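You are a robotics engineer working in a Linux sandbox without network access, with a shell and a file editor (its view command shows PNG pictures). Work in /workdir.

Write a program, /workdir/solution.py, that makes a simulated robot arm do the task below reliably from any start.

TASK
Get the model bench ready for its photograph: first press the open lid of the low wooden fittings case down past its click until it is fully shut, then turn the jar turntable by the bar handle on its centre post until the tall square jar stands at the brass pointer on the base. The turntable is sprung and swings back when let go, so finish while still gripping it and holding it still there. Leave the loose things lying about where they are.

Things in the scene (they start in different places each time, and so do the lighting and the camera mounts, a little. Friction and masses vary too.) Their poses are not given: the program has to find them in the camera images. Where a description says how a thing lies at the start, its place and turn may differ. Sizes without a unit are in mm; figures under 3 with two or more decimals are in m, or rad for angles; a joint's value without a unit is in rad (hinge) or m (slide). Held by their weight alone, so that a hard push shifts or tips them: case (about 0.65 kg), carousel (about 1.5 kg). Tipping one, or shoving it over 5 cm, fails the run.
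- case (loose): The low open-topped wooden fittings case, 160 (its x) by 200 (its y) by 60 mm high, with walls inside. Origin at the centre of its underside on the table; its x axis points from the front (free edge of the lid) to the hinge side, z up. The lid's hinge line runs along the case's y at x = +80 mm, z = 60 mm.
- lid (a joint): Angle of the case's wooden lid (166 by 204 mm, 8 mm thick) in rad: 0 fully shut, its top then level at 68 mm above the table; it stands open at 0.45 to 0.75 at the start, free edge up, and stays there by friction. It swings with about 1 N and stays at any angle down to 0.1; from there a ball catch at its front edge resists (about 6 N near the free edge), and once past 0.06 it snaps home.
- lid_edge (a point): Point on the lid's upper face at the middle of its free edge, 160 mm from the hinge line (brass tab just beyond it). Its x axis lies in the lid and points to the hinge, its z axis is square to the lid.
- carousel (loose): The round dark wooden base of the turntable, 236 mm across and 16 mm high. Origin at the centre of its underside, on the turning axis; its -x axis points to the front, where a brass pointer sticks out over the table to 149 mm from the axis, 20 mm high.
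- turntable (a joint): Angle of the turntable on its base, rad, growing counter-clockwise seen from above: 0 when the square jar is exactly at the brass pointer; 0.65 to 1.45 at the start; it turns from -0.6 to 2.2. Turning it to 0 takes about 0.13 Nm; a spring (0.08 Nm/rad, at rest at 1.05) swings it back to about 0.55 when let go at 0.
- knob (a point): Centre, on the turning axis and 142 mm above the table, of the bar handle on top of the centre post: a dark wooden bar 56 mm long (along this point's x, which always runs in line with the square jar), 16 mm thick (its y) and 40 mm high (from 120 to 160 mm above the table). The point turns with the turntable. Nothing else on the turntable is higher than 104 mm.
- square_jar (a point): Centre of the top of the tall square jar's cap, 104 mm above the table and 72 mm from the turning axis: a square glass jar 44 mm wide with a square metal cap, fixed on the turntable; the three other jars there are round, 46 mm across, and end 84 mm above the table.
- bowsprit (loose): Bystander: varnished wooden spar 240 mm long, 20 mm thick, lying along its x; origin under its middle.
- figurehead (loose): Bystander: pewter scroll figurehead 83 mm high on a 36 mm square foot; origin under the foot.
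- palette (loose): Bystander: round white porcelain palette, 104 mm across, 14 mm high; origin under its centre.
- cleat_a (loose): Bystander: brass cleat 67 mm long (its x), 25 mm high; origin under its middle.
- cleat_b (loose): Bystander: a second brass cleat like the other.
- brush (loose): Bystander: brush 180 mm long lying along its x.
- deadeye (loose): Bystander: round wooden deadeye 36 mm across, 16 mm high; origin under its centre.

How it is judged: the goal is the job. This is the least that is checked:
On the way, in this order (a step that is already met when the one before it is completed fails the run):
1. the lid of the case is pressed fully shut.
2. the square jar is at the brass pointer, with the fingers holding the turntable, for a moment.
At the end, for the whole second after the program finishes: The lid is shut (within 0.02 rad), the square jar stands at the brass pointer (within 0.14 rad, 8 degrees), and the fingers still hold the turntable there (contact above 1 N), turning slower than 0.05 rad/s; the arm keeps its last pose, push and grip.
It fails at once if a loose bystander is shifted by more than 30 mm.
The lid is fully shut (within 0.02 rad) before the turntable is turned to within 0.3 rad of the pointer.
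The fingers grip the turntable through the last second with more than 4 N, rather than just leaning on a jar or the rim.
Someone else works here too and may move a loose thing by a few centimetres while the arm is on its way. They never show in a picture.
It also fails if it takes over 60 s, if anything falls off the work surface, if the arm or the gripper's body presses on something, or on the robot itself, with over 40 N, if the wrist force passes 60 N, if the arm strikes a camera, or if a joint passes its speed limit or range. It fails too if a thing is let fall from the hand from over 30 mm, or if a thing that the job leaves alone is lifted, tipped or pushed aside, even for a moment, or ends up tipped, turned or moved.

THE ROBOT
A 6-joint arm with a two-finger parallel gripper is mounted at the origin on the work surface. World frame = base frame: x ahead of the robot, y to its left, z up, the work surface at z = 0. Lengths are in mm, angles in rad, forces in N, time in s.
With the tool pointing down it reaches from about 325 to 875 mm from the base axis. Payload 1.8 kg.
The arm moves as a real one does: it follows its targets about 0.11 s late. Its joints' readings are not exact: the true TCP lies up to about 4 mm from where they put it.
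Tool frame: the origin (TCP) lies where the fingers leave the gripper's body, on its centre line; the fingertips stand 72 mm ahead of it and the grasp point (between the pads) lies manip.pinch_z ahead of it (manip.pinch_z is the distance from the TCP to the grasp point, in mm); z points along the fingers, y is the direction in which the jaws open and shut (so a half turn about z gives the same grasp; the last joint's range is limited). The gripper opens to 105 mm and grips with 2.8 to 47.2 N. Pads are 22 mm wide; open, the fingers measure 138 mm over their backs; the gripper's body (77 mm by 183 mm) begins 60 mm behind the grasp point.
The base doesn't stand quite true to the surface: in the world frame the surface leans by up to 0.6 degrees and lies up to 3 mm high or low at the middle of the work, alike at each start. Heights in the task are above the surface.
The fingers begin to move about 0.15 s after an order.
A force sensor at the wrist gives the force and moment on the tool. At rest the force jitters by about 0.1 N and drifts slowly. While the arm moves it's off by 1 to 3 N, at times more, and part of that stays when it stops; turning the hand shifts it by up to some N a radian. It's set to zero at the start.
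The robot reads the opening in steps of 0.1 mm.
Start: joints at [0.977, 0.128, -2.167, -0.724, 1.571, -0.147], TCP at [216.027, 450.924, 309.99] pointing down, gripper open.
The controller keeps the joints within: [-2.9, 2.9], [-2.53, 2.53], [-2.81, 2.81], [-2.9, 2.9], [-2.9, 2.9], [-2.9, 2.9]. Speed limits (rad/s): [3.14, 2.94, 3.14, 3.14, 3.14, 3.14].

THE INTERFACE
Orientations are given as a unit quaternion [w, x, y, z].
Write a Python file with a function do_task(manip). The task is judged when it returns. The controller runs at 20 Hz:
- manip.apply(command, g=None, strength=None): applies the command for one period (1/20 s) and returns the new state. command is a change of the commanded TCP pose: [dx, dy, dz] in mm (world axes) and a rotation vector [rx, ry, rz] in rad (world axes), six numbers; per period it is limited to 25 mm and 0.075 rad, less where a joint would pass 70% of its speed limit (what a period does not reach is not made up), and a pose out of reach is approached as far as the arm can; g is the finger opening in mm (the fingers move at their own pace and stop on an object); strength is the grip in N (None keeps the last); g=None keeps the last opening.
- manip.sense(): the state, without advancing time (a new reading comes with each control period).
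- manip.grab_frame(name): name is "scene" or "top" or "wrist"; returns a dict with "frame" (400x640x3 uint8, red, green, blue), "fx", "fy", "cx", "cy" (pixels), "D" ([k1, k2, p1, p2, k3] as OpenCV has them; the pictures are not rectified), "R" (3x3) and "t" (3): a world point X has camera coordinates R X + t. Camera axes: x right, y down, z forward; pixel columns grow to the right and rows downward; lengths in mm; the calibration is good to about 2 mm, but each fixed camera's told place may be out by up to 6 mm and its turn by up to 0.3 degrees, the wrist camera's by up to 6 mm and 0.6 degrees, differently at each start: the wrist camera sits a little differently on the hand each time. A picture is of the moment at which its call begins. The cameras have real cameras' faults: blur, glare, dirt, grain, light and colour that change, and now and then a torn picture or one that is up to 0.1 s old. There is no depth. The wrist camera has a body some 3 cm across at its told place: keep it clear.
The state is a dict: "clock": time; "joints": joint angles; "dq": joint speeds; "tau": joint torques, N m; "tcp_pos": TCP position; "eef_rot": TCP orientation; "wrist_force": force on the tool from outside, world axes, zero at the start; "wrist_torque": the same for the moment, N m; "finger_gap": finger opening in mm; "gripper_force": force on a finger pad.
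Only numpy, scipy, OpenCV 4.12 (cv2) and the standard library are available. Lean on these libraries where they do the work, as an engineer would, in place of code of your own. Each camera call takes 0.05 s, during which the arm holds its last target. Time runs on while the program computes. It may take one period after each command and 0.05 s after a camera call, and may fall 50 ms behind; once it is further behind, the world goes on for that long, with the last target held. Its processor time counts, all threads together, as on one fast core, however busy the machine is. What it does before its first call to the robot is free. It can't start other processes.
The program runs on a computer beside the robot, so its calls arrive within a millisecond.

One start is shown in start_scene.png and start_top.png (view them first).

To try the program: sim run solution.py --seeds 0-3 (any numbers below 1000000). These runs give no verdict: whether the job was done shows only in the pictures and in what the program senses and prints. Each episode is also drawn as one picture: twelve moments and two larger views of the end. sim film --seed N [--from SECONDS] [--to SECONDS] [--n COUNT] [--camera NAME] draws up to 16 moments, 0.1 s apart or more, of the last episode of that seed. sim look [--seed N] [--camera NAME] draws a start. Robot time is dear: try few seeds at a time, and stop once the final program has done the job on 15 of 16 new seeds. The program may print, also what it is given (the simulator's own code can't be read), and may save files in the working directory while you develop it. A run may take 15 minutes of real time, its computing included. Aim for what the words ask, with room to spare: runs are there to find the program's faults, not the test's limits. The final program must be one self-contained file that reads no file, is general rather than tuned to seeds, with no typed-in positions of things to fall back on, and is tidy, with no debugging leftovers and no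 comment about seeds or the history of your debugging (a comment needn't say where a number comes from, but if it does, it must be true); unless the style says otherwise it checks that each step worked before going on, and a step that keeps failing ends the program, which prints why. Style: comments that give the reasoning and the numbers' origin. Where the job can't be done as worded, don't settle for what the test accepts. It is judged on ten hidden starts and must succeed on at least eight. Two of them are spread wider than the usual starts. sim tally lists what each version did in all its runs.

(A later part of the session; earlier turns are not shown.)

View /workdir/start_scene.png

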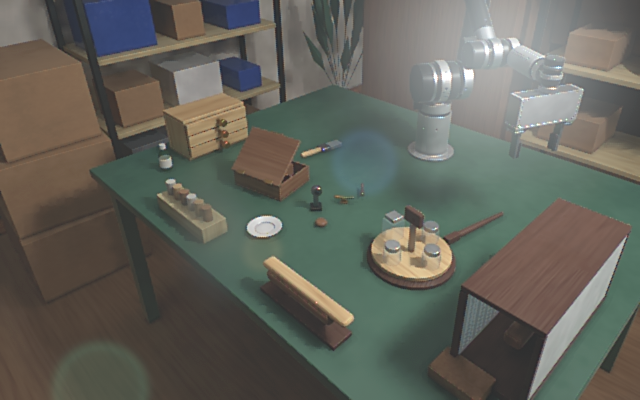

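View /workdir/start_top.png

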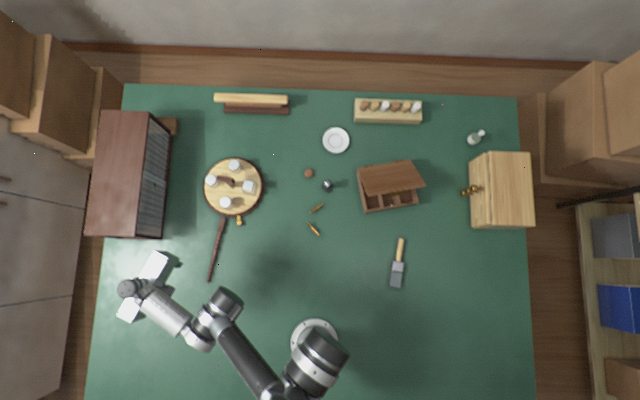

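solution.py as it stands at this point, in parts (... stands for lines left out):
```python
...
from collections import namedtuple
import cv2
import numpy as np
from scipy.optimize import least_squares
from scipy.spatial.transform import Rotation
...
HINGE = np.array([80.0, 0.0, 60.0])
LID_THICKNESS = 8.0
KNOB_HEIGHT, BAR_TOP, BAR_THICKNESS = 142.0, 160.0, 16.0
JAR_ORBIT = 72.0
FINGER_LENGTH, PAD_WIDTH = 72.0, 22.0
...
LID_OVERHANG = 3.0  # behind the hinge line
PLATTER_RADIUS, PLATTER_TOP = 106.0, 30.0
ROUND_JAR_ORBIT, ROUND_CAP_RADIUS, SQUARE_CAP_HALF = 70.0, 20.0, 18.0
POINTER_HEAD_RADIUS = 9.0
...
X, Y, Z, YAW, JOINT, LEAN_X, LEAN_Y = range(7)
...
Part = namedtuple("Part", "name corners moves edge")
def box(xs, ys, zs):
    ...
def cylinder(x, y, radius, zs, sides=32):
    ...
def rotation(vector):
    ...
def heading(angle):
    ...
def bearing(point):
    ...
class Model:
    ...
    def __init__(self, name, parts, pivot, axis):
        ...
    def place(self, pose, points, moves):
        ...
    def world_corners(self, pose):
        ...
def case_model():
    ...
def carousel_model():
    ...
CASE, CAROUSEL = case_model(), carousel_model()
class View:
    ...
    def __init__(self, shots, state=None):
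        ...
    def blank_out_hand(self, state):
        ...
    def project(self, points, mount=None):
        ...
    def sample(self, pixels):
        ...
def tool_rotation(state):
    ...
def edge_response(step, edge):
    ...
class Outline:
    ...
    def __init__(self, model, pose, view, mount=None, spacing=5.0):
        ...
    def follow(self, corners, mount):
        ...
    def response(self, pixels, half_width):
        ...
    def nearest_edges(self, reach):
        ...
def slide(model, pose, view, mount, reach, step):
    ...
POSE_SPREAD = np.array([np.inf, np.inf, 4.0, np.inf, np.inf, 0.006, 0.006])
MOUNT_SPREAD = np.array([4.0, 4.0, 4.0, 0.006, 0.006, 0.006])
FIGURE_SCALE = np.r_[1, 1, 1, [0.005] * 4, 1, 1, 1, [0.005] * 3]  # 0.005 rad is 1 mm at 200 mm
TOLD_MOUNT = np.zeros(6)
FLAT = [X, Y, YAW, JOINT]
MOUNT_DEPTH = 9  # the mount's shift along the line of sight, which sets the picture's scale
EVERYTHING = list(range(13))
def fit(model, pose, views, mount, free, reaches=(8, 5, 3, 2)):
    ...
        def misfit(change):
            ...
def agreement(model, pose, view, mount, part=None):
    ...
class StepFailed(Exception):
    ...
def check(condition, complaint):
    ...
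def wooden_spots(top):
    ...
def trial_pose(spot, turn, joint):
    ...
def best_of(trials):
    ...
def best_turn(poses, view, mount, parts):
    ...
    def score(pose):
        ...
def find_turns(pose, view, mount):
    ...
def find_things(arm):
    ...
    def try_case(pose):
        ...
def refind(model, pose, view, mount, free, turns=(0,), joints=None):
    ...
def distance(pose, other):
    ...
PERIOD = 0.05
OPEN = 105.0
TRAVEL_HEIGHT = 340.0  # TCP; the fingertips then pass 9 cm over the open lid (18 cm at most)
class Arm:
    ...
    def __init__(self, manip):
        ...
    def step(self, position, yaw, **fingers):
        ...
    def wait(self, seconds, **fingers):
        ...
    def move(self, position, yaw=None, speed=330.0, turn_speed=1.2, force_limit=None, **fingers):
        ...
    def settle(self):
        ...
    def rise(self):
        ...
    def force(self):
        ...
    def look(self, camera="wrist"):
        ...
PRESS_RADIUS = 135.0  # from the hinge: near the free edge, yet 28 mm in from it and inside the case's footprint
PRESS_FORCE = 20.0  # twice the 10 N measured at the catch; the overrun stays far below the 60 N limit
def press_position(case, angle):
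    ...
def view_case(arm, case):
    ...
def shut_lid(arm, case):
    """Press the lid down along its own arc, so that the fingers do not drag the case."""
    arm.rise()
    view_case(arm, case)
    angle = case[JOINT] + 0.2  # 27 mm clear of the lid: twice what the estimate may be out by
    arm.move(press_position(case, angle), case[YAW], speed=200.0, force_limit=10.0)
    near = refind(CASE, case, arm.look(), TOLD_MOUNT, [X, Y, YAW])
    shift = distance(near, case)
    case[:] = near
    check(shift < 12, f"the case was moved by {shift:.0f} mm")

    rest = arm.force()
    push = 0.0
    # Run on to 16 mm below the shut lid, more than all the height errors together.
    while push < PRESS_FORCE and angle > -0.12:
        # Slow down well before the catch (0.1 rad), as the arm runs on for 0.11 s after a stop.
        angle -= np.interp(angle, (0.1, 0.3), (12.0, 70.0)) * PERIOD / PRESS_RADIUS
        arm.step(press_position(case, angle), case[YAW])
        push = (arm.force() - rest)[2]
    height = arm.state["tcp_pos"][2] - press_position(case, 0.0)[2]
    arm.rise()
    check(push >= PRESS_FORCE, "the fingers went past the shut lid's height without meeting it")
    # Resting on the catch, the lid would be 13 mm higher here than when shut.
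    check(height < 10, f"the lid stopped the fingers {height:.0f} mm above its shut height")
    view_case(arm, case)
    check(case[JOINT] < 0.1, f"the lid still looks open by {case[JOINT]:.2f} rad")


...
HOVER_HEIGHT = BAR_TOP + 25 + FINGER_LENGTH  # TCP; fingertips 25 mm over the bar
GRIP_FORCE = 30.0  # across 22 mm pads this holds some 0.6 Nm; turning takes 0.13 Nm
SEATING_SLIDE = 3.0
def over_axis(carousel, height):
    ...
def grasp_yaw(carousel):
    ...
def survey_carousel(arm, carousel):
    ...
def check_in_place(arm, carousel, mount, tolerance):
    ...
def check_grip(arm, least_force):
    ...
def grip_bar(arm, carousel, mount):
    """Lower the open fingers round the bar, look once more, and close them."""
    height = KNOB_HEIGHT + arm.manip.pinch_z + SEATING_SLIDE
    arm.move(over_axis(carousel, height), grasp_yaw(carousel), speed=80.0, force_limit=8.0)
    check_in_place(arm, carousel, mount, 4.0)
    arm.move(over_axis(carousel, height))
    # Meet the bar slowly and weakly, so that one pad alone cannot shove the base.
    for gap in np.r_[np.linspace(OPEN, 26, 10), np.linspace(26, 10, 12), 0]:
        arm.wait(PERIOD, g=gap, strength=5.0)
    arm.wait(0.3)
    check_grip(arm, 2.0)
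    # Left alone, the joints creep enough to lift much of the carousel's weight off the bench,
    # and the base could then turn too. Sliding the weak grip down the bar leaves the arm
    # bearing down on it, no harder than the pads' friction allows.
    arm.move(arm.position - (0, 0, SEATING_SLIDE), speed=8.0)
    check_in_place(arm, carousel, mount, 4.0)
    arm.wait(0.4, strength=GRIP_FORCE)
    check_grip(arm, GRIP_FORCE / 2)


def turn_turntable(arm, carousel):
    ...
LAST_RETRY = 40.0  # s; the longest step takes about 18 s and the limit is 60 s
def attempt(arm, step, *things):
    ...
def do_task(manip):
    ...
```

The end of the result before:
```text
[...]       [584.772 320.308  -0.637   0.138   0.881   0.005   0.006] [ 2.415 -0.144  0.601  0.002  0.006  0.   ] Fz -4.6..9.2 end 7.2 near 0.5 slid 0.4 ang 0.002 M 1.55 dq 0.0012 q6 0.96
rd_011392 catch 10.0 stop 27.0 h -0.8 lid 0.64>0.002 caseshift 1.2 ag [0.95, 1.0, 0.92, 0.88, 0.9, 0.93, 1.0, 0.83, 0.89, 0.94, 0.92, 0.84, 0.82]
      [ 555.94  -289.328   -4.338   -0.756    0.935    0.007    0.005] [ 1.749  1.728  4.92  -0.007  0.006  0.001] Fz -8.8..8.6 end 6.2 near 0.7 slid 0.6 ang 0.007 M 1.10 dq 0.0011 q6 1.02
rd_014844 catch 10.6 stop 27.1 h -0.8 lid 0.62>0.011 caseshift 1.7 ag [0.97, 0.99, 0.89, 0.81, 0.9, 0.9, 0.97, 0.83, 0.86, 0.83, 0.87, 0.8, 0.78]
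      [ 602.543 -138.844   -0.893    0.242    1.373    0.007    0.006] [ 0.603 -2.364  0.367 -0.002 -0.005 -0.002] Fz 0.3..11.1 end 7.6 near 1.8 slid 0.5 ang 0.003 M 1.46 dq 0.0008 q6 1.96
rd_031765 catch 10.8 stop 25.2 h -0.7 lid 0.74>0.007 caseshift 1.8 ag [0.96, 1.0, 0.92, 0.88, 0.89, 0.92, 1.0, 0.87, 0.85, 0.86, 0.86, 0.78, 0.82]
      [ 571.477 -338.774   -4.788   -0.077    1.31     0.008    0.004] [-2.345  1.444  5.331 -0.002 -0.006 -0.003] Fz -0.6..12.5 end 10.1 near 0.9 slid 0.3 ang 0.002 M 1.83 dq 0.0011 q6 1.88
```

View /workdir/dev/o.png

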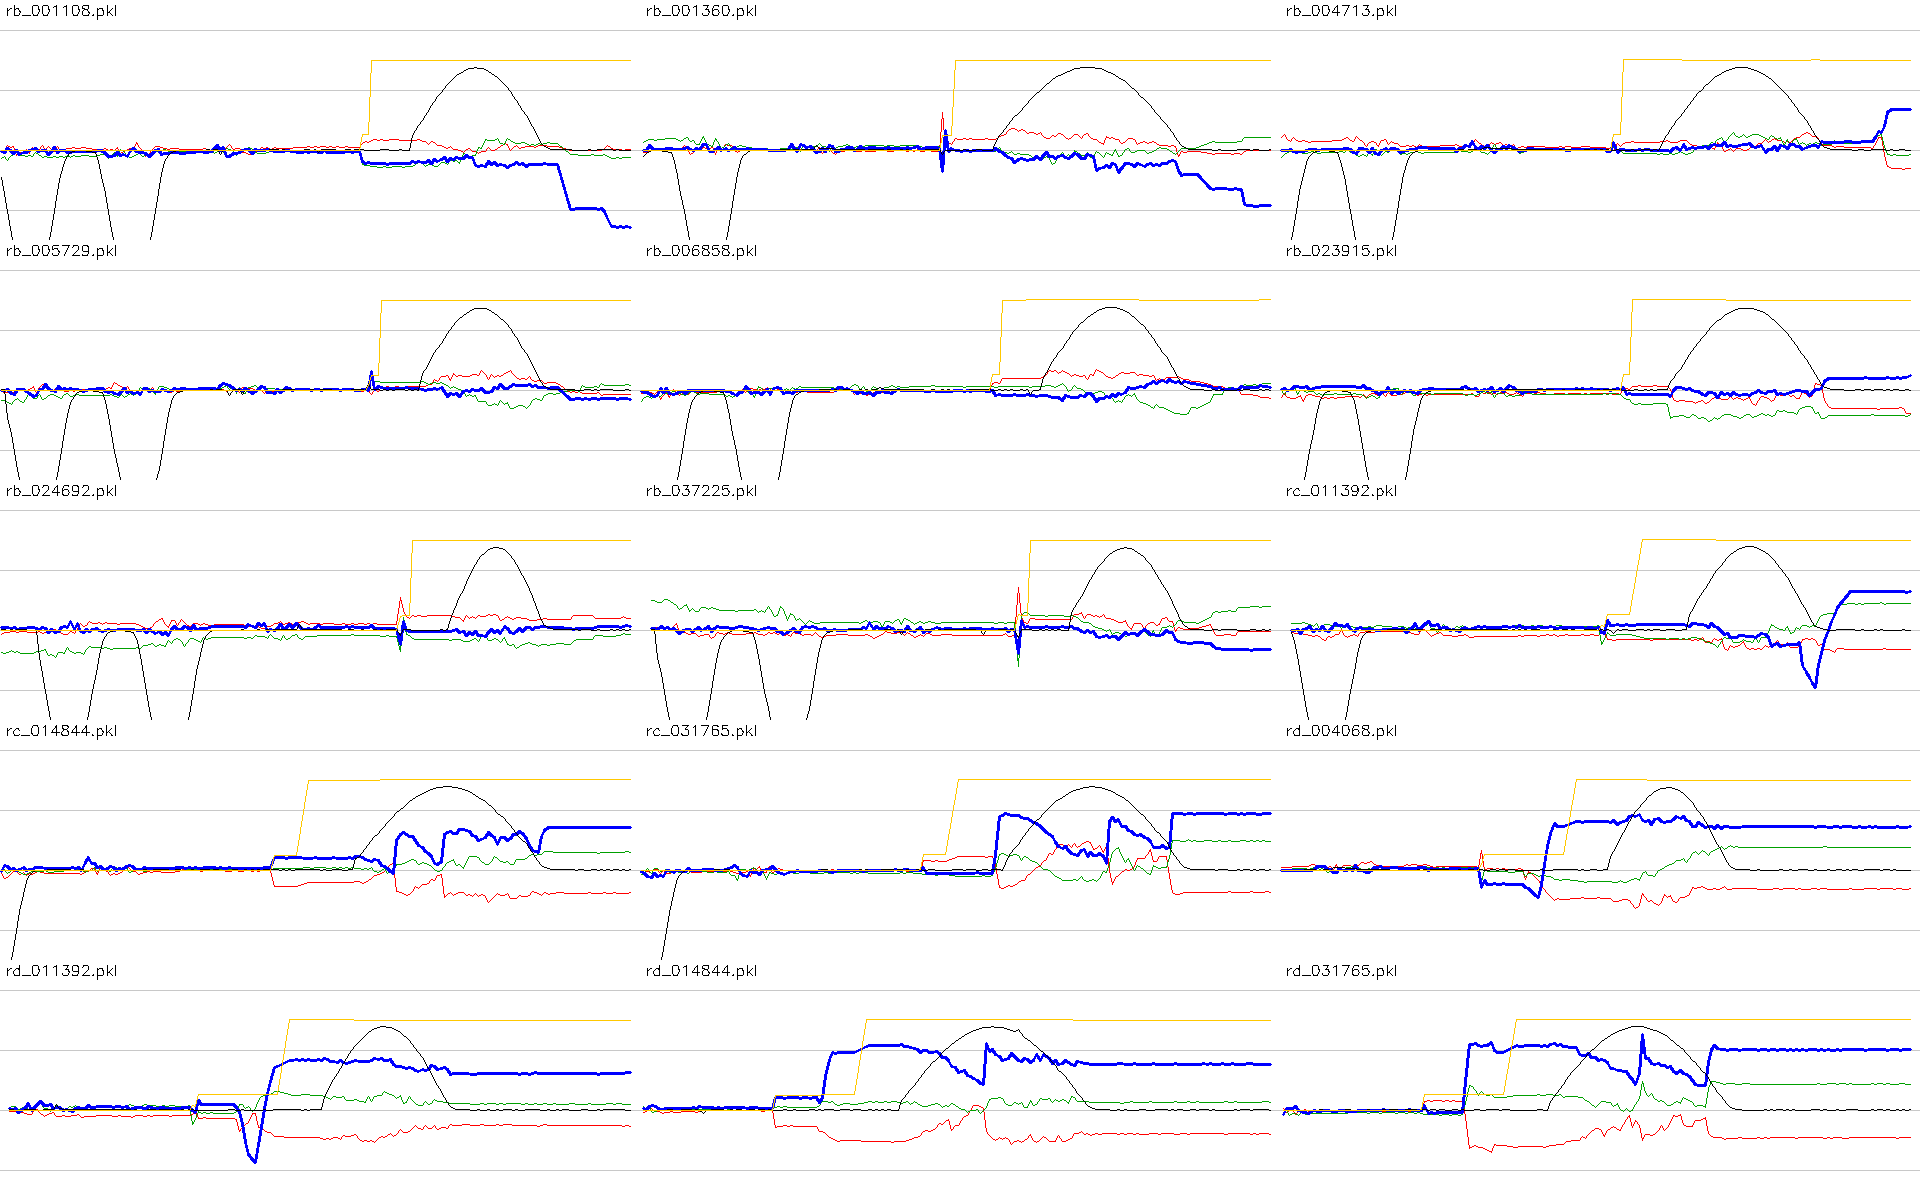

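```bash
cd /workdir; python3 - <<'E'
s=open('solution.py').read()
def rep(a,b):
    global s
    assert s.count(a)==1,a
    s=s.replace(a,b)
rep("    # Meet the bar slowly","    rest = arm.force()\n    # Meet the bar slowly")
rep("""strength=GRIP_FORCE)
    check_grip(arm, GRIP_FORCE / 2)
""","""strength=GRIP_FORCE)
    check_grip(arm, GRIP_FORCE / 2)
    check((arm.force() - rest)[2] > 0, "the hand is pulling the turntable up")
""")
open('solution.py','w').write(s)
E
cat solution.py; awk 'length>120' solution.py
```

```text
"""Shut the fittings case, then turn the jar turntable to its pointer and hold it there.

Both things are found by fitting the outlines of simple 3-D models to the pictures: roughly
with the two fixed cameras, then finely with the wrist camera, and once more just before
they are touched, since someone may have moved them. Lengths in mm, angles in rad.
"""
from collections import namedtuple

import cv2
import numpy as np
from scipy.optimize import least_squares
from scipy.spatial.transform import Rotation

cv2.setNumThreads(1)  # processor time is charged for all threads together

# ---------------------------------------------------------------- shapes
# From the task text.
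HINGE = np.array([80.0, 0.0, 60.0])
LID_THICKNESS = 8.0
KNOB_HEIGHT, BAR_TOP, BAR_THICKNESS = 142.0, 160.0, 16.0
JAR_ORBIT = 72.0
FINGER_LENGTH, PAD_WIDTH = 72.0, 22.0
# Not in the task text: measured by fitting these same models to wrist pictures.
LID_OVERHANG = 3.0  # behind the hinge line
PLATTER_RADIUS, PLATTER_TOP = 106.0, 30.0
ROUND_JAR_ORBIT, ROUND_CAP_RADIUS, SQUARE_CAP_HALF = 70.0, 20.0, 18.0
POINTER_HEAD_RADIUS = 9.0

# A pose is an array: the origin, the heading of the x axis, the lid's or the turntable's
# angle, and the lean of the surface about world x and y.
X, Y, Z, YAW, JOINT, LEAN_X, LEAN_Y = range(7)

# A part is the convex hull of its corners. `moves`: it goes with the joint. `edge`: what
# its outline looks like (see edge_response); None for a part that only hides others.
Part = namedtuple("Part", "name corners moves edge")


def box(xs, ys, zs):
    return np.array([(x, y, z) for x in xs for y in ys for z in zs], float)


def cylinder(x, y, radius, zs, sides=32):
    turns = np.arange(sides) * 2 * np.pi / sides
    return np.array([(x + radius * np.cos(a), y + radius * np.sin(a), z) for z in zs for a in turns])


def rotation(vector):
    return cv2.Rodrigues(np.array(vector, float))[0]


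def heading(angle):
    return np.array([np.cos(angle), np.sin(angle), 0.0])


def bearing(point):
    return np.arctan2(point[1], point[0])


class Model:
    """A thing with one hinge joint; its parts are listed from the top down."""

    def __init__(self, name, parts, pivot, axis):
        self.name, self.parts = name, parts
        self.pivot, self.axis = np.array(pivot, float), np.array(axis, float)
        self.corners = np.vstack([part.corners for part in parts])
        self.moves = np.concatenate([[part.moves] * len(part.corners) for part in parts])
        self.starts = np.cumsum([0] + [len(part.corners) for part in parts])

    def place(self, pose, points, moves):
        """World positions of points given in the thing's own frame with the joint at 0."""
        points = np.asarray(points, float)
        swung = (points - self.pivot) @ rotation(self.axis * pose[JOINT]).T + self.pivot
        points = np.where(np.asarray(moves)[..., None], swung, points)
        turn = rotation([pose[LEAN_X], pose[LEAN_Y], 0]) @ rotation([0, 0, pose[YAW]])
        return points @ turn.T + pose[:3]

    def world_corners(self, pose):
        return self.place(pose, self.corners, self.moves)


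def case_model():
    back = HINGE[0] + LID_OVERHANG
    return Model("case", [
        Part("lid", box((back - 166, back), (-102, 102), (60, 60 + LID_THICKNESS)), True, "wood"),
        Part("body", box((-80, 80), (-100, 100), (0, 60)), False, "wood"),
    ], HINGE, (0, 1, 0))


def carousel_model():
    """With the joint at 0 the square jar stands on -x, at the pointer."""
    round_jars = ROUND_JAR_ORBIT * np.array([(0, 1), (1, 0), (0, -1)])
    cap = SQUARE_CAP_HALF
    head = POINTER_HEAD_RADIUS
    return Model("carousel", [
        Part("bar", box((-28, 28), (-8, 8), (120, BAR_TOP)), True, "dark"),
        Part("cap", box((-JAR_ORBIT - cap, -JAR_ORBIT + cap), (-cap, cap), (104,)), True, "metal"),
        *[Part("cap", cylinder(x, y, ROUND_CAP_RADIUS, (84,), 16), True, "metal") for x, y in round_jars],
        Part("post", cylinder(0, 0, 10, (PLATTER_TOP, 120), 8), True, None),
        Part("jar", box((-JAR_ORBIT - 22, -JAR_ORBIT + 22), (-22, 22), (PLATTER_TOP, 96)), True, None),
        *[Part("jar", cylinder(x, y, 23, (PLATTER_TOP, 76), 12), True, None) for x, y in round_jars],
        Part("platter", cylinder(0, 0, PLATTER_RADIUS, (PLATTER_TOP,), 48), False, "light"),
        Part("base", cylinder(0, 0, 118, (0, 16), 48), False, "wood"),
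        Part("pointer", cylinder(head - 149, 0, head, (8, 20), 12), False, "brass"),
        Part("pointer", box((-140, -118), (-6, 6), (8, 16)), False, "brass"),
    ], (0, 0, 0), (0, 0, 1))


CASE, CAROUSEL = case_model(), carousel_model()


# ---------------------------------------------------------------- pictures
class View:
    """A rectified picture, turned into the colour features that outlines are sought in."""

    def __init__(self, shots, state=None):
        """`shots`: frames from one standpoint; `state`: the arm's state for a wrist view."""
        shot = shots[-1]
        self.R, self.t = shot["R"], shot["t"]
        self.focal = np.array([shot["fx"], shot["fy"]])
        self.centre = np.array([shot["cx"], shot["cy"]])
        self.on_wrist = state is not None
        # The median of three frames drops a torn one; the 3x3 median drops dead pixels.
        a, b, c = (s["frame"] for s in shots)
        frame = cv2.medianBlur(np.maximum(np.minimum(a, b), np.minimum(np.maximum(a, b), c)), 3)
        K = np.array([[shot["fx"], 0, shot["cx"]], [0, shot["fy"], shot["cy"]], [0, 0, 1]])
        self.frame = cv2.undistort(frame, K, shot["D"])
        # Colour ratios hardly change in a shadow; the 20 keeps grain out of dark places.
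        red, green, blue = cv2.split(cv2.GaussianBlur(self.frame.astype(np.float32), (0, 0), 0.8) + 20)
        self.features = cv2.merge([np.log(red + green + blue), np.log(red / green), np.log(red / blue)])
        self.blind = np.ones(frame.shape[:2], np.uint8)
        self.blind[6:-6, 6:-6] = 0
        if self.on_wrist:
            self.blank_out_hand(state)

    def blank_out_hand(self, state):
        """Ignore the fingers and the gripper's body, grown by the camera mount's 6-8 mm play."""
        half = state["finger_gap"] / 2
        solids = [box((-40, 17), (-100, 100), (0,))]
        for side in (-1, 1):
            solids.append(box((-19, 19), (side * (half - 8), side * (half + 24)), (0, FINGER_LENGTH + 3)))
        for solid in solids:
            pixels = self.project(tool_rotation(state).apply(solid) + state["tcp_pos"])
            cv2.fillConvexPoly(self.blind, cv2.convexHull(pixels.astype(np.int32)), 1)

    def project(self, points, mount=None):
        """Pixels of world points. `mount`: the wrist camera's shift and turn off its told pose."""
        local = points @ self.R.T + self.t
        if self.on_wrist and mount is not None:
            local = local @ rotation(mount[3:]).T + mount[:3]
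        return local[..., :2] / np.maximum(local[..., 2:], 1.0) * self.focal + self.centre

    def sample(self, pixels):
        return cv2.remap(self.features, pixels.astype(np.float32), None, cv2.INTER_LINEAR,
                         borderMode=cv2.BORDER_REPLICATE)


def tool_rotation(state):
    return Rotation.from_quat(np.roll(state["eef_rot"], -1))


def edge_response(step, edge):
    """How much a step in the features (inside minus outside) looks like this kind of edge.

    `edge` has one name per row of `step`. Wood and brass are redder than the green bench,
    the platter is lighter than its base, the bar darker than the platter, and the metal
    caps are bluer than the platter. The scales make a plain edge come out at 1 or more.
    """
    light, red_green, red_blue = np.moveaxis(step, -1, 0)
    responses = {"wood": red_green / 0.15, "brass": red_blue / 0.25, "light": light / 0.25,
                 "dark": -light / 0.25, "metal": -red_blue / 0.15}
    return np.select([(edge == name)[:, None] for name in responses], list(responses.values()))


class Outline:
    """Points along the model's visible outlines in one view, with their outward normals."""

    def __init__(self, model, pose, view, mount=None, spacing=5.0):
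        self.view = view
        pixels = view.project(model.world_corners(pose), mount)
        hulls = [start + cv2.convexHull(pixels[start:end].astype(np.float32), returnPoints=False)[:, 0]
                 for start, end in zip(model.starts, model.starts[1:])]
        # Paint from the bottom up, so that each pixel holds the number of the topmost part.
        nothing = len(hulls)
        owner = np.full(view.blind.shape, nothing, np.uint8)
        for number in reversed(range(nothing)):
            cv2.fillConvexPoly(owner, np.round(pixels[hulls[number]]).astype(np.int32), number)
        rows = []
        for number, (part, hull) in enumerate(zip(model.parts, hulls)):
            if part.edge:
                following = np.roll(hull, -1)
                along = np.r_[0, np.cumsum(np.linalg.norm(pixels[following] - pixels[hull], axis=1))]
                at = np.interp(np.arange(spacing / 2, along[-1], spacing), along, np.arange(len(along)))
                side = at.astype(int)
                rows.append((hull[side], following[side], at - side, np.full(len(at), number)))
        first, second, share, number = (np.concatenate(column) for column in zip(*rows))
        tangent = pixels[second] - pixels[first]
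        normal = tangent[:, ::-1] * (1, -1) / np.linalg.norm(tangent, axis=1, keepdims=True)
        edge = np.array([str(part.edge) for part in model.parts])[number]
        outside = pixels[first] + share[:, None] * tangent + 2 * normal
        column, row = np.clip(np.round(outside), 0, np.array(owner.shape[::-1]) - 1).astype(int).T
        # A wood edge shows only against the bench; the others wherever nothing is above them.
        seen = (owner[row, column] > np.where(edge == "wood", nothing - 1, number)) & (view.blind[row, column] == 0)
        self.first, self.second, self.share = first[seen], second[seen], share[seen, None]
        self.normal, self.edge = normal[seen], edge[seen]
        self.part = np.array([part.name for part in model.parts])[number[seen]]
        self.pixels = self.follow(model.world_corners(pose), mount)

    def follow(self, corners, mount):
        """Where the same outline points lie once the model's corners have moved."""
        pixels = self.view.project(corners, mount)
        return pixels[self.first] * (1 - self.share) + pixels[self.second] * self.share

    def response(self, pixels, half_width):
        """Edge response at `pixels` (points x trials x 2), across each point's normal."""
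        across = self.normal[:, None] * half_width
        return edge_response(self.view.sample(pixels - across) - self.view.sample(pixels + across), self.edge)

    def nearest_edges(self, reach):
        """Per point: how far along its normal the best edge lies (pixels), and its strength."""
        offsets = np.arange(-reach - 1, reach + 1.1, 0.5)
        response = self.response(self.pixels[:, None] + self.normal[:, None] * offsets[:, None], 1.25)
        best = 1 + np.argmax((response * np.exp(-0.5 * (offsets / reach) ** 2))[:, 1:-1], axis=1)
        before, peak, after = (response[np.arange(len(best)), best + k] for k in (-1, 0, 1))
        between = np.clip(0.5 * (before - after) / np.minimum(before - 2 * peak + after, -1e-6), -1, 1)
        return offsets[best] + 0.5 * between, np.clip(peak, 0, 1)


def slide(model, pose, view, mount, reach, step):
    """Slide the model over the bench, +-reach in x and y; return the best (score, pose)."""
    outline = Outline(model, pose, view, mount, 8.0 if view.on_wrist else 4.0)
    if not len(outline.pixels):
        return 0.0, pose
    ticks = np.arange(-reach, reach + step / 2, step)
    shifts = np.stack(np.meshgrid(ticks, ticks), -1).reshape(-1, 2)
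    # Over a few cm each outline point moves almost linearly with the shift.
    corners = model.world_corners(pose)
    per_mm = np.stack([outline.follow(corners + axis, mount) - outline.pixels for axis in np.eye(3)[:2]], 1)
    # Compare across a band as wide as the grid's step, so that no edge falls between two trials.
    half_width = max(1.5, 0.7 * step * np.abs(per_mm).max(axis=(1, 2)).mean())
    scores = np.clip(outline.response(outline.pixels[:, None] + shifts @ per_mm, half_width), 0, 1).mean(axis=0)
    return scores.max(), np.r_[pose[:2] + shifts[np.argmax(scores)], pose[2:]]


# How far the fit lets each figure stray from 0 (z, leans, mount): about 60 % of the stated limits.
POSE_SPREAD = np.array([np.inf, np.inf, 4.0, np.inf, np.inf, 0.006, 0.006])
MOUNT_SPREAD = np.array([4.0, 4.0, 4.0, 0.006, 0.006, 0.006])
FIGURE_SCALE = np.r_[1, 1, 1, [0.005] * 4, 1, 1, 1, [0.005] * 3]  # 0.005 rad is 1 mm at 200 mm
TOLD_MOUNT = np.zeros(6)
FLAT = [X, Y, YAW, JOINT]
MOUNT_DEPTH = 9  # the mount's shift along the line of sight, which sets the picture's scale
EVERYTHING = list(range(13))


def fit(model, pose, views, mount, free, reaches=(8, 5, 3, 2)):
    """Pull the outlines onto the pictures' edges; returns the new pose and mount.

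    `free` picks the figures to vary out of the 7 of the pose and the 6 of the mount.
    `reaches`: how many pixels away an edge is sought, round by round.
    """
    figures = np.r_[pose, mount]
    spread = np.r_[POSE_SPREAD, MOUNT_SPREAD][free]
    for reach in reaches:
        outlines = [Outline(model, figures[:7], view, figures[7:]) for view in views]
        matches = [(outline, *outline.nearest_edges(reach)) for outline in outlines if len(outline.pixels)]
        if not matches:
            break

        def misfit(change):
            trial = figures.copy()
            trial[free] += change * FIGURE_SCALE[free]
            corners = model.world_corners(trial[:7])
            gaps = np.concatenate([
                strength * (np.sum((o.follow(corners, trial[7:]) - o.pixels) * o.normal, axis=1) - offset)
                for o, offset, strength in matches])
            # Wrong matches count less. Neighbouring points err alike, so each counts as good
            # to 2 pixels only. The faint pull towards no change holds what the views leave open.
            gaps /= (1 + (4 * gaps / reach) ** 2) ** 0.25
            return np.r_[gaps / 2, trial[free] / spread, 0.02 * change]

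        figures[free] += least_squares(misfit, np.zeros(len(free)), method="lm", ftol=1e-3).x * FIGURE_SCALE[free]
    return figures[:7], figures[7:]


def agreement(model, pose, view, mount, part=None):
    """The share of the visible outline (of one part, if named) that has an edge within 3 pixels."""
    outline = Outline(model, pose, view, mount, 3.0)
    chosen = outline.part == part if part else np.ones(len(outline.part), bool)
    if chosen.sum() < 8:
        return 0.0
    offset, strength = outline.nearest_edges(6)
    return float(np.mean(((np.abs(offset) < 3) & (strength > 0.35))[chosen]))


# ---------------------------------------------------------------- finding the things
class StepFailed(Exception):
< truncated lines 296-340 >
...ur jars repeat every quarter turn, but the bar and the square cap do not.
    poses = [np.r_[pose[:JOINT], joint, 0, 0] for joint in np.arange(0.2, 2.0, 0.04)]
    return best_turn(poses, view, mount, ["cap", "bar"])


def find_things(arm):
    """Rough poses (good to 1-2 cm) of the case and the carousel, from the fixed cameras."""
    top, scene = arm.look("top"), arm.look("scene")
    spots = wooden_spots(top)
    check(len(spots), "the top camera shows no wooden thing within reach")
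    _, carousel = best_of([slide(CAROUSEL, trial_pose(spot, 0, 1.05), top, None, 48, 4) for spot in spots])
    carousel, _ = fit(CAROUSEL, find_turns(carousel, top, None), [top], TOLD_MOUNT, FLAT, (3, 2))
    check(agreement(CAROUSEL, carousel, top, None) > 0.4, "nothing in the top view looks like the turntable")

    def try_case(pose):
        # The two cameras' errors can add up to 2 cm, so each gets to shift the model itself.
        score, pose = slide(CASE, pose, top, None, 48, 6)
        return score + slide(CASE, pose, scene, None, 24, 6)[0], pose

    trials = [try_case(trial_pose(spot, turn, joint))
              for spot in spots if np.linalg.norm(spot - carousel[:2]) > 118
              for turn in np.linspace(-1.5, 1.5, 21) for joint in (0.45, 0.6, 0.75)]
    check(trials, "the top camera shows no wooden thing besides the turntable")
    case, _ = fit(CASE, best_of(trials)[1], [top], TOLD_MOUNT, [X, Y, YAW], (4, 3, 2))
    check(agreement(CASE, case, top, None) > 0.4, "nothing in the top view looks like the case")
    return case, carousel


def refind(model, pose, view, mount, free, turns=(0,), joints=None):
    """Find a thing in a wrist view, up to 7 cm from `pose`, trying the given turns and joint angles."""
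    guesses = [np.r_[pose[:YAW], pose[YAW] + turn, joint, pose[LEAN_X:]]
               for turn in turns for joint in joints or [pose[JOINT]]]
    _, pose = best_of([slide(model, guess, view, mount, 70, 5) for guess in guesses])
    pose, mount = fit(model, pose, [view], mount, free + [MOUNT_DEPTH], (12, 8, 5, 3))
    # A true match scores 0.7 or more; shadows, glare and the brass hinges take the rest.
    seen = agreement(model, pose, view, mount)
    check(seen > 0.4, f"only {seen:.0%} of the {model.name}'s outline shows in the wrist view")
    return pose


def distance(pose, other):
    return np.linalg.norm(pose[:2] - other[:2])


# ---------------------------------------------------------------- the arm
PERIOD = 0.05
OPEN = 105.0
TRAVEL_HEIGHT = 340.0  # TCP; the fingertips then pass 9 cm over the open lid (18 cm at most)


class Arm:
    """Keeps the commanded pose. The hand always points down; its yaw is that of its x axis."""

    def __init__(self, manip):
        self.manip = manip
        self.state = manip.sense()
        self.position = np.array(self.state["tcp_pos"])
        self.rotation = tool_rotation(self.state)
        self.yaw = bearing(self.rotation.apply([1, 0, 0]))

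    def step(self, position, yaw, **fingers):
        """Command a pose for one period; `fingers` are manip.apply's g and strength."""
        rotation = Rotation.from_euler("xz", [np.pi, yaw])
        command = np.r_[position - self.position, (rotation * self.rotation.inv()).as_rotvec()]
        self.state = self.manip.apply(command, **fingers)
        self.position, self.rotation, self.yaw = np.array(position, float), rotation, yaw

    def wait(self, seconds, **fingers):
        for _ in range(round(seconds / PERIOD)):
            self.step(self.position, self.yaw, **fingers)

    def move(self, position, yaw=None, speed=330.0, turn_speed=1.2, force_limit=None, **fingers):
        """Go to a pose, easing in and out, and stop short if the force changes by `force_limit`.

        The path curves round the base, so a long move cannot cut inside the arm's reach. The
        default peak speeds are 2/3 and 4/5 of the controller's limits, so no step is cut.
        """
        start = np.r_[np.hypot(*self.position[:2]), bearing(self.position), self.position[2], self.yaw]
        change = np.r_[np.hypot(*position[:2]), bearing(position), position[2], self.yaw if yaw is None else yaw] - start
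        length = np.linalg.norm(change[:3] * (1, start[0] + change[0] / 2, 1))
        steps = int(np.ceil(np.pi / 2 * max(length / speed, abs(change[3]) / turn_speed, 0.2) / PERIOD))
        rest = self.force()
        for share in (1 - np.cos(np.pi * np.arange(1, steps + 1) / steps)) / 2:
            radius, direction, height, turn = start + share * change
            self.step(radius * heading(direction) + (0, 0, height), turn, **fingers)
            push = np.linalg.norm(self.force() - rest)
            check(force_limit is None or push < force_limit, f"the hand met {push:.0f} N on its way")

    def settle(self):
        """Wait until the arm is still, then a little more, as a picture may be 0.1 s old."""
        self.wait(0.2)
        for _ in range(20):
            if np.abs(self.state["dq"]).max() < 0.01:
                break
            self.wait(PERIOD)
        self.wait(0.1)
        # The joints stop within about 2 mm. Any more is a move the controller cut short.
        if np.linalg.norm(self.state["tcp_pos"] - self.position) > 5:
            self.position = np.array(self.state["tcp_pos"])

    def rise(self):
        self.move(np.r_[self.position[:2], max(self.position[2], TRAVEL_HEIGHT)], speed=250.0)

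    def force(self):
        return np.array(self.state["wrist_force"])

    def look(self, camera="wrist"):
        if camera == "wrist":
            self.settle()
        shots = [self.manip.grab_frame(camera) for _ in range(3)]
        self.state = self.manip.sense()
        return View(shots, self.state if camera == "wrist" else None)


# ---------------------------------------------------------------- the lid
PRESS_RADIUS = 135.0  # from the hinge: near the free edge, yet 28 mm in from it and inside the case's footprint
PRESS_FORCE = 20.0  # twice the 10 N measured at the catch; the overrun stays far below the 60 N limit


def press_position(case, angle):
    """The TCP position at which the shut fingertips touch the lid when it stands at `angle`."""
    pose = case.copy()
    pose[JOINT] = angle
    contact = CASE.place(pose, HINGE + (-PRESS_RADIUS, 0, LID_THICKNESS), True)
    # On the sloping lid it is the fingertips' front edge that touches.
    return contact + heading(case[YAW]) * PAD_WIDTH / 2 + (0, 0, FINGER_LENGTH)


def view_case(arm, case):
    """Look at the whole case from above, with the camera on its hinge side, and update its pose."""
    arm.move(np.r_[(case[:3] - 25 * heading(case[YAW]))[:2], TRAVEL_HEIGHT], case[YAW], g=0.0, strength=20.0)
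    case[:] = refind(CASE, case, arm.look(), TOLD_MOUNT, FLAT,
                     turns=(-0.24, -0.12, 0, 0.12, 0.24), joints=(0, 0.2, 0.4, 0.55, 0.7, 0.85))


def shut_lid(arm, case):
    """Press the lid down along its own arc, so that the fingers do not drag the case."""
    arm.rise()
    view_case(arm, case)
    angle = case[JOINT] + 0.2  # 27 mm clear of the lid: twice what the estimate may be out by
    arm.move(press_position(case, angle), case[YAW], speed=200.0, force_limit=10.0)
    near = refind(CASE, case, arm.look(), TOLD_MOUNT, [X, Y, YAW])
    shift = distance(near, case)
    case[:] = near
    check(shift < 12, f"the case was moved by {shift:.0f} mm")

    rest = arm.force()
    push = 0.0
    # Run on to 16 mm below the shut lid, more than all the height errors together.
    while push < PRESS_FORCE and angle > -0.12:
        # Slow down well before the catch (0.1 rad), as the arm runs on for 0.11 s after a stop.
        angle -= np.interp(angle, (0.1, 0.3), (12.0, 70.0)) * PERIOD / PRESS_RADIUS
        arm.step(press_position(case, angle), case[YAW])
        push = (arm.force() - rest)[2]
    height = arm.state["tcp_pos"][2] - press_position(case, 0.0)[2]
    arm.rise()
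    check(push >= PRESS_FORCE, "the fingers went past the shut lid's height without meeting it")
    # Resting on the catch, the lid would be 13 mm higher here than when shut.
    check(height < 10, f"the lid stopped the fingers {height:.0f} mm above its shut height")
    view_case(arm, case)
    check(case[JOINT] < 0.1, f"the lid still looks open by {case[JOINT]:.2f} rad")


# ---------------------------------------------------------------- the turntable
HOVER_HEIGHT = BAR_TOP + 25 + FINGER_LENGTH  # TCP; fingertips 25 mm over the bar
GRIP_FORCE = 30.0  # across 22 mm pads this holds some 0.6 Nm; turning takes 0.13 Nm
SEATING_SLIDE = 3.0


def over_axis(carousel, height):
    return CAROUSEL.place(carousel, (0, 0, KNOB_HEIGHT), False) + (0, 0, height - KNOB_HEIGHT)


def grasp_yaw(carousel):
    """The hand's yaw with its x along the bar, half a turn round if the last joint needs it."""
    yaw = carousel[YAW] + carousel[JOINT]
    # The last joint is near 0 when the hand's x points away from the base; it ends at 2.9 rad.
    return yaw - np.pi if yaw - bearing(carousel) > 2.5 else yaw


def survey_carousel(arm, carousel):
    """Update the carousel's pose to about a mm and return the wrist camera's true mount.

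    The told mount may be 6 mm out. Turning about an axis that far off would drag the base,
    and other things may lie a few mm from it. The mount's error turns with the hand while
    the carousel stays put, so views at several yaws tell the two apart.
    """
    # From up here the pointer shows between the open fingers.
    arm.move(over_axis(carousel, TRAVEL_HEIGHT) - 25 * heading(carousel[YAW]), carousel[YAW], g=OPEN)
    views = [arm.look()]
    pose = refind(CAROUSEL, carousel, views[0], TOLD_MOUNT, [X, Y])
    pose, mount = fit(CAROUSEL, find_turns(pose, views[0], TOLD_MOUNT), views, TOLD_MOUNT, FLAT + [MOUNT_DEPTH])
    carousel[:] = pose
    seen = agreement(CAROUSEL, pose, views[0], mount, "pointer")
    check(seen > 0.5, f"only {seen:.0%} of the pointer's outline shows in the wrist view")

    centres = [pose[:2]]
    for back in (1.6, 0.8, 0.0):
        arm.move(over_axis(pose, HOVER_HEIGHT), grasp_yaw(pose) - back, speed=200.0, force_limit=10.0)
        views.append(arm.look())
        centres.append(refind(CAROUSEL, pose, views[-1], TOLD_MOUNT, [X, Y])[:2])
    carousel[:2] = centres[-1]
    # Each view shows the true centre plus the camera's sideways shift, turned with the hand.
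    system = np.vstack([np.c_[np.eye(2), view.R.T[:2, :2]] for view in views])
    solved = np.linalg.lstsq(system, np.concatenate(centres), rcond=None)[0]
    scatter = np.abs(system @ solved - np.concatenate(centres)).max()
    check(scatter < 4, f"the turntable was moved: its views disagree by {scatter:.0f} mm")
    pose[:2] = solved[:2]
    carousel[:], mount = fit(CAROUSEL, pose, views, np.r_[solved[2:], 0, 0, 0, 0], EVERYTHING)
    return mount


def check_in_place(arm, carousel, mount, tolerance):
    """Update the carousel's centre and angle from a close view, and check that it has not shifted."""
    near = refind(CAROUSEL, carousel, arm.look(), mount, [X, Y, JOINT])
    shift = distance(near, carousel)
    carousel[:] = near
    check(shift < tolerance, f"the turntable's base has shifted by {shift:.0f} mm")


def check_grip(arm, least_force):
    gap, force = arm.state["finger_gap"], arm.state["gripper_force"]
    check(abs(gap - BAR_THICKNESS) < 3 and force > least_force,
          f"the fingers are not holding the bar: gap {gap:.1f} mm, {force:.0f} N")


def grip_bar(arm, carousel, mount):
    """Lower the open fingers round the bar, look once more, and close them."""
    height = KNOB_HEIGHT + arm.manip.pinch_z + SEATING_SLIDE
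    arm.move(over_axis(carousel, height), grasp_yaw(carousel), speed=80.0, force_limit=8.0)
    check_in_place(arm, carousel, mount, 4.0)
    arm.move(over_axis(carousel, height))
    rest = arm.force()
    # Meet the bar slowly and weakly, so that one pad alone cannot shove the base.
    for gap in np.r_[np.linspace(OPEN, 26, 10), np.linspace(26, 10, 12), 0]:
        arm.wait(PERIOD, g=gap, strength=5.0)
    arm.wait(0.3)
    check_grip(arm, 2.0)
    # Left alone, the joints creep enough to lift much of the carousel's weight off the bench,
    # and the base could then turn too. Sliding the weak grip down the bar leaves the arm
    # bearing down on it, no harder than the pads' friction allows.
    arm.move(arm.position - (0, 0, SEATING_SLIDE), speed=8.0)
    check_in_place(arm, carousel, mount, 4.0)
    arm.wait(0.4, strength=GRIP_FORCE)
    check_grip(arm, GRIP_FORCE / 2)
    check((arm.force() - rest)[2] > 0, "the hand is pulling the turntable up")


def turn_turntable(arm, carousel):
    """Grip the bar, turn the square jar to the pointer, and keep holding it there."""
    if arm.position[2] < HOVER_HEIGHT:
        arm.wait(1.0, g=OPEN)  # an earlier try may have left the fingers on the bar
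    arm.rise()
    mount = survey_carousel(arm, carousel)
    grip_bar(arm, carousel, mount)
    # The pads have squared the bar with the hand, so the jar is at the pointer when the hand's
    # x lies along the base's x, give or take the half turn that the grasp may have.
    half_turns = round((arm.yaw - carousel[YAW] - carousel[JOINT]) / np.pi)
    arm.move(arm.position, carousel[YAW] + half_turns * np.pi, turn_speed=0.7, force_limit=20.0)
    # The hand now hides the pointer, so the jars are checked against its surveyed direction,
    # which holds as long as the base has stayed in place.
    carousel[JOINT] = 0.0
    check_in_place(arm, carousel, mount, 6.0)
    check(abs(carousel[JOINT]) < 0.06, f"the square jar is {carousel[JOINT]:.2f} rad from the pointer")
    arm.wait(1.0)  # let the joints finish creeping, so that the hold is still
    check_grip(arm, GRIP_FORCE / 2)


# ---------------------------------------------------------------- the job
LAST_RETRY = 40.0  # s; the longest step takes about 18 s and the limit is 60 s


def attempt(arm, step, *things):
    """Run a step until it works: three tries, each starting from the poses the last one saw."""
    for tries_left in (2, 1, 0):
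        try:
            return step(arm, *things)
        except StepFailed as failure:
            if not tries_left or arm.state["clock"] > LAST_RETRY:
                raise StepFailed(f"{step.__name__}: {failure}") from None
            print(f"{step.__name__}: {failure}; trying again")


def do_task(manip):
    arm = Arm(manip)
    try:
        case, carousel = attempt(arm, find_things)
        attempt(arm, shut_lid, case)
        attempt(arm, turn_turntable, carousel)
    except StepFailed as failure:
        print(f"Gave up at {arm.state['clock']:.1f} s. {failure}")
        return
    print(f"Lid shut; square jar held {carousel[JOINT]:+.3f} rad from the pointer with {arm.state['gripper_force']:.0f} N.")
        change = np.r_[np.hypot(*position[:2]), bearing(position), position[2], self.yaw if yaw is None else yaw] - start
    print(f"Lid shut; square jar held {carousel[JOINT]:+.3f} rad from the pointer with {arm.state['gripper_force']:.0f} N.")
```

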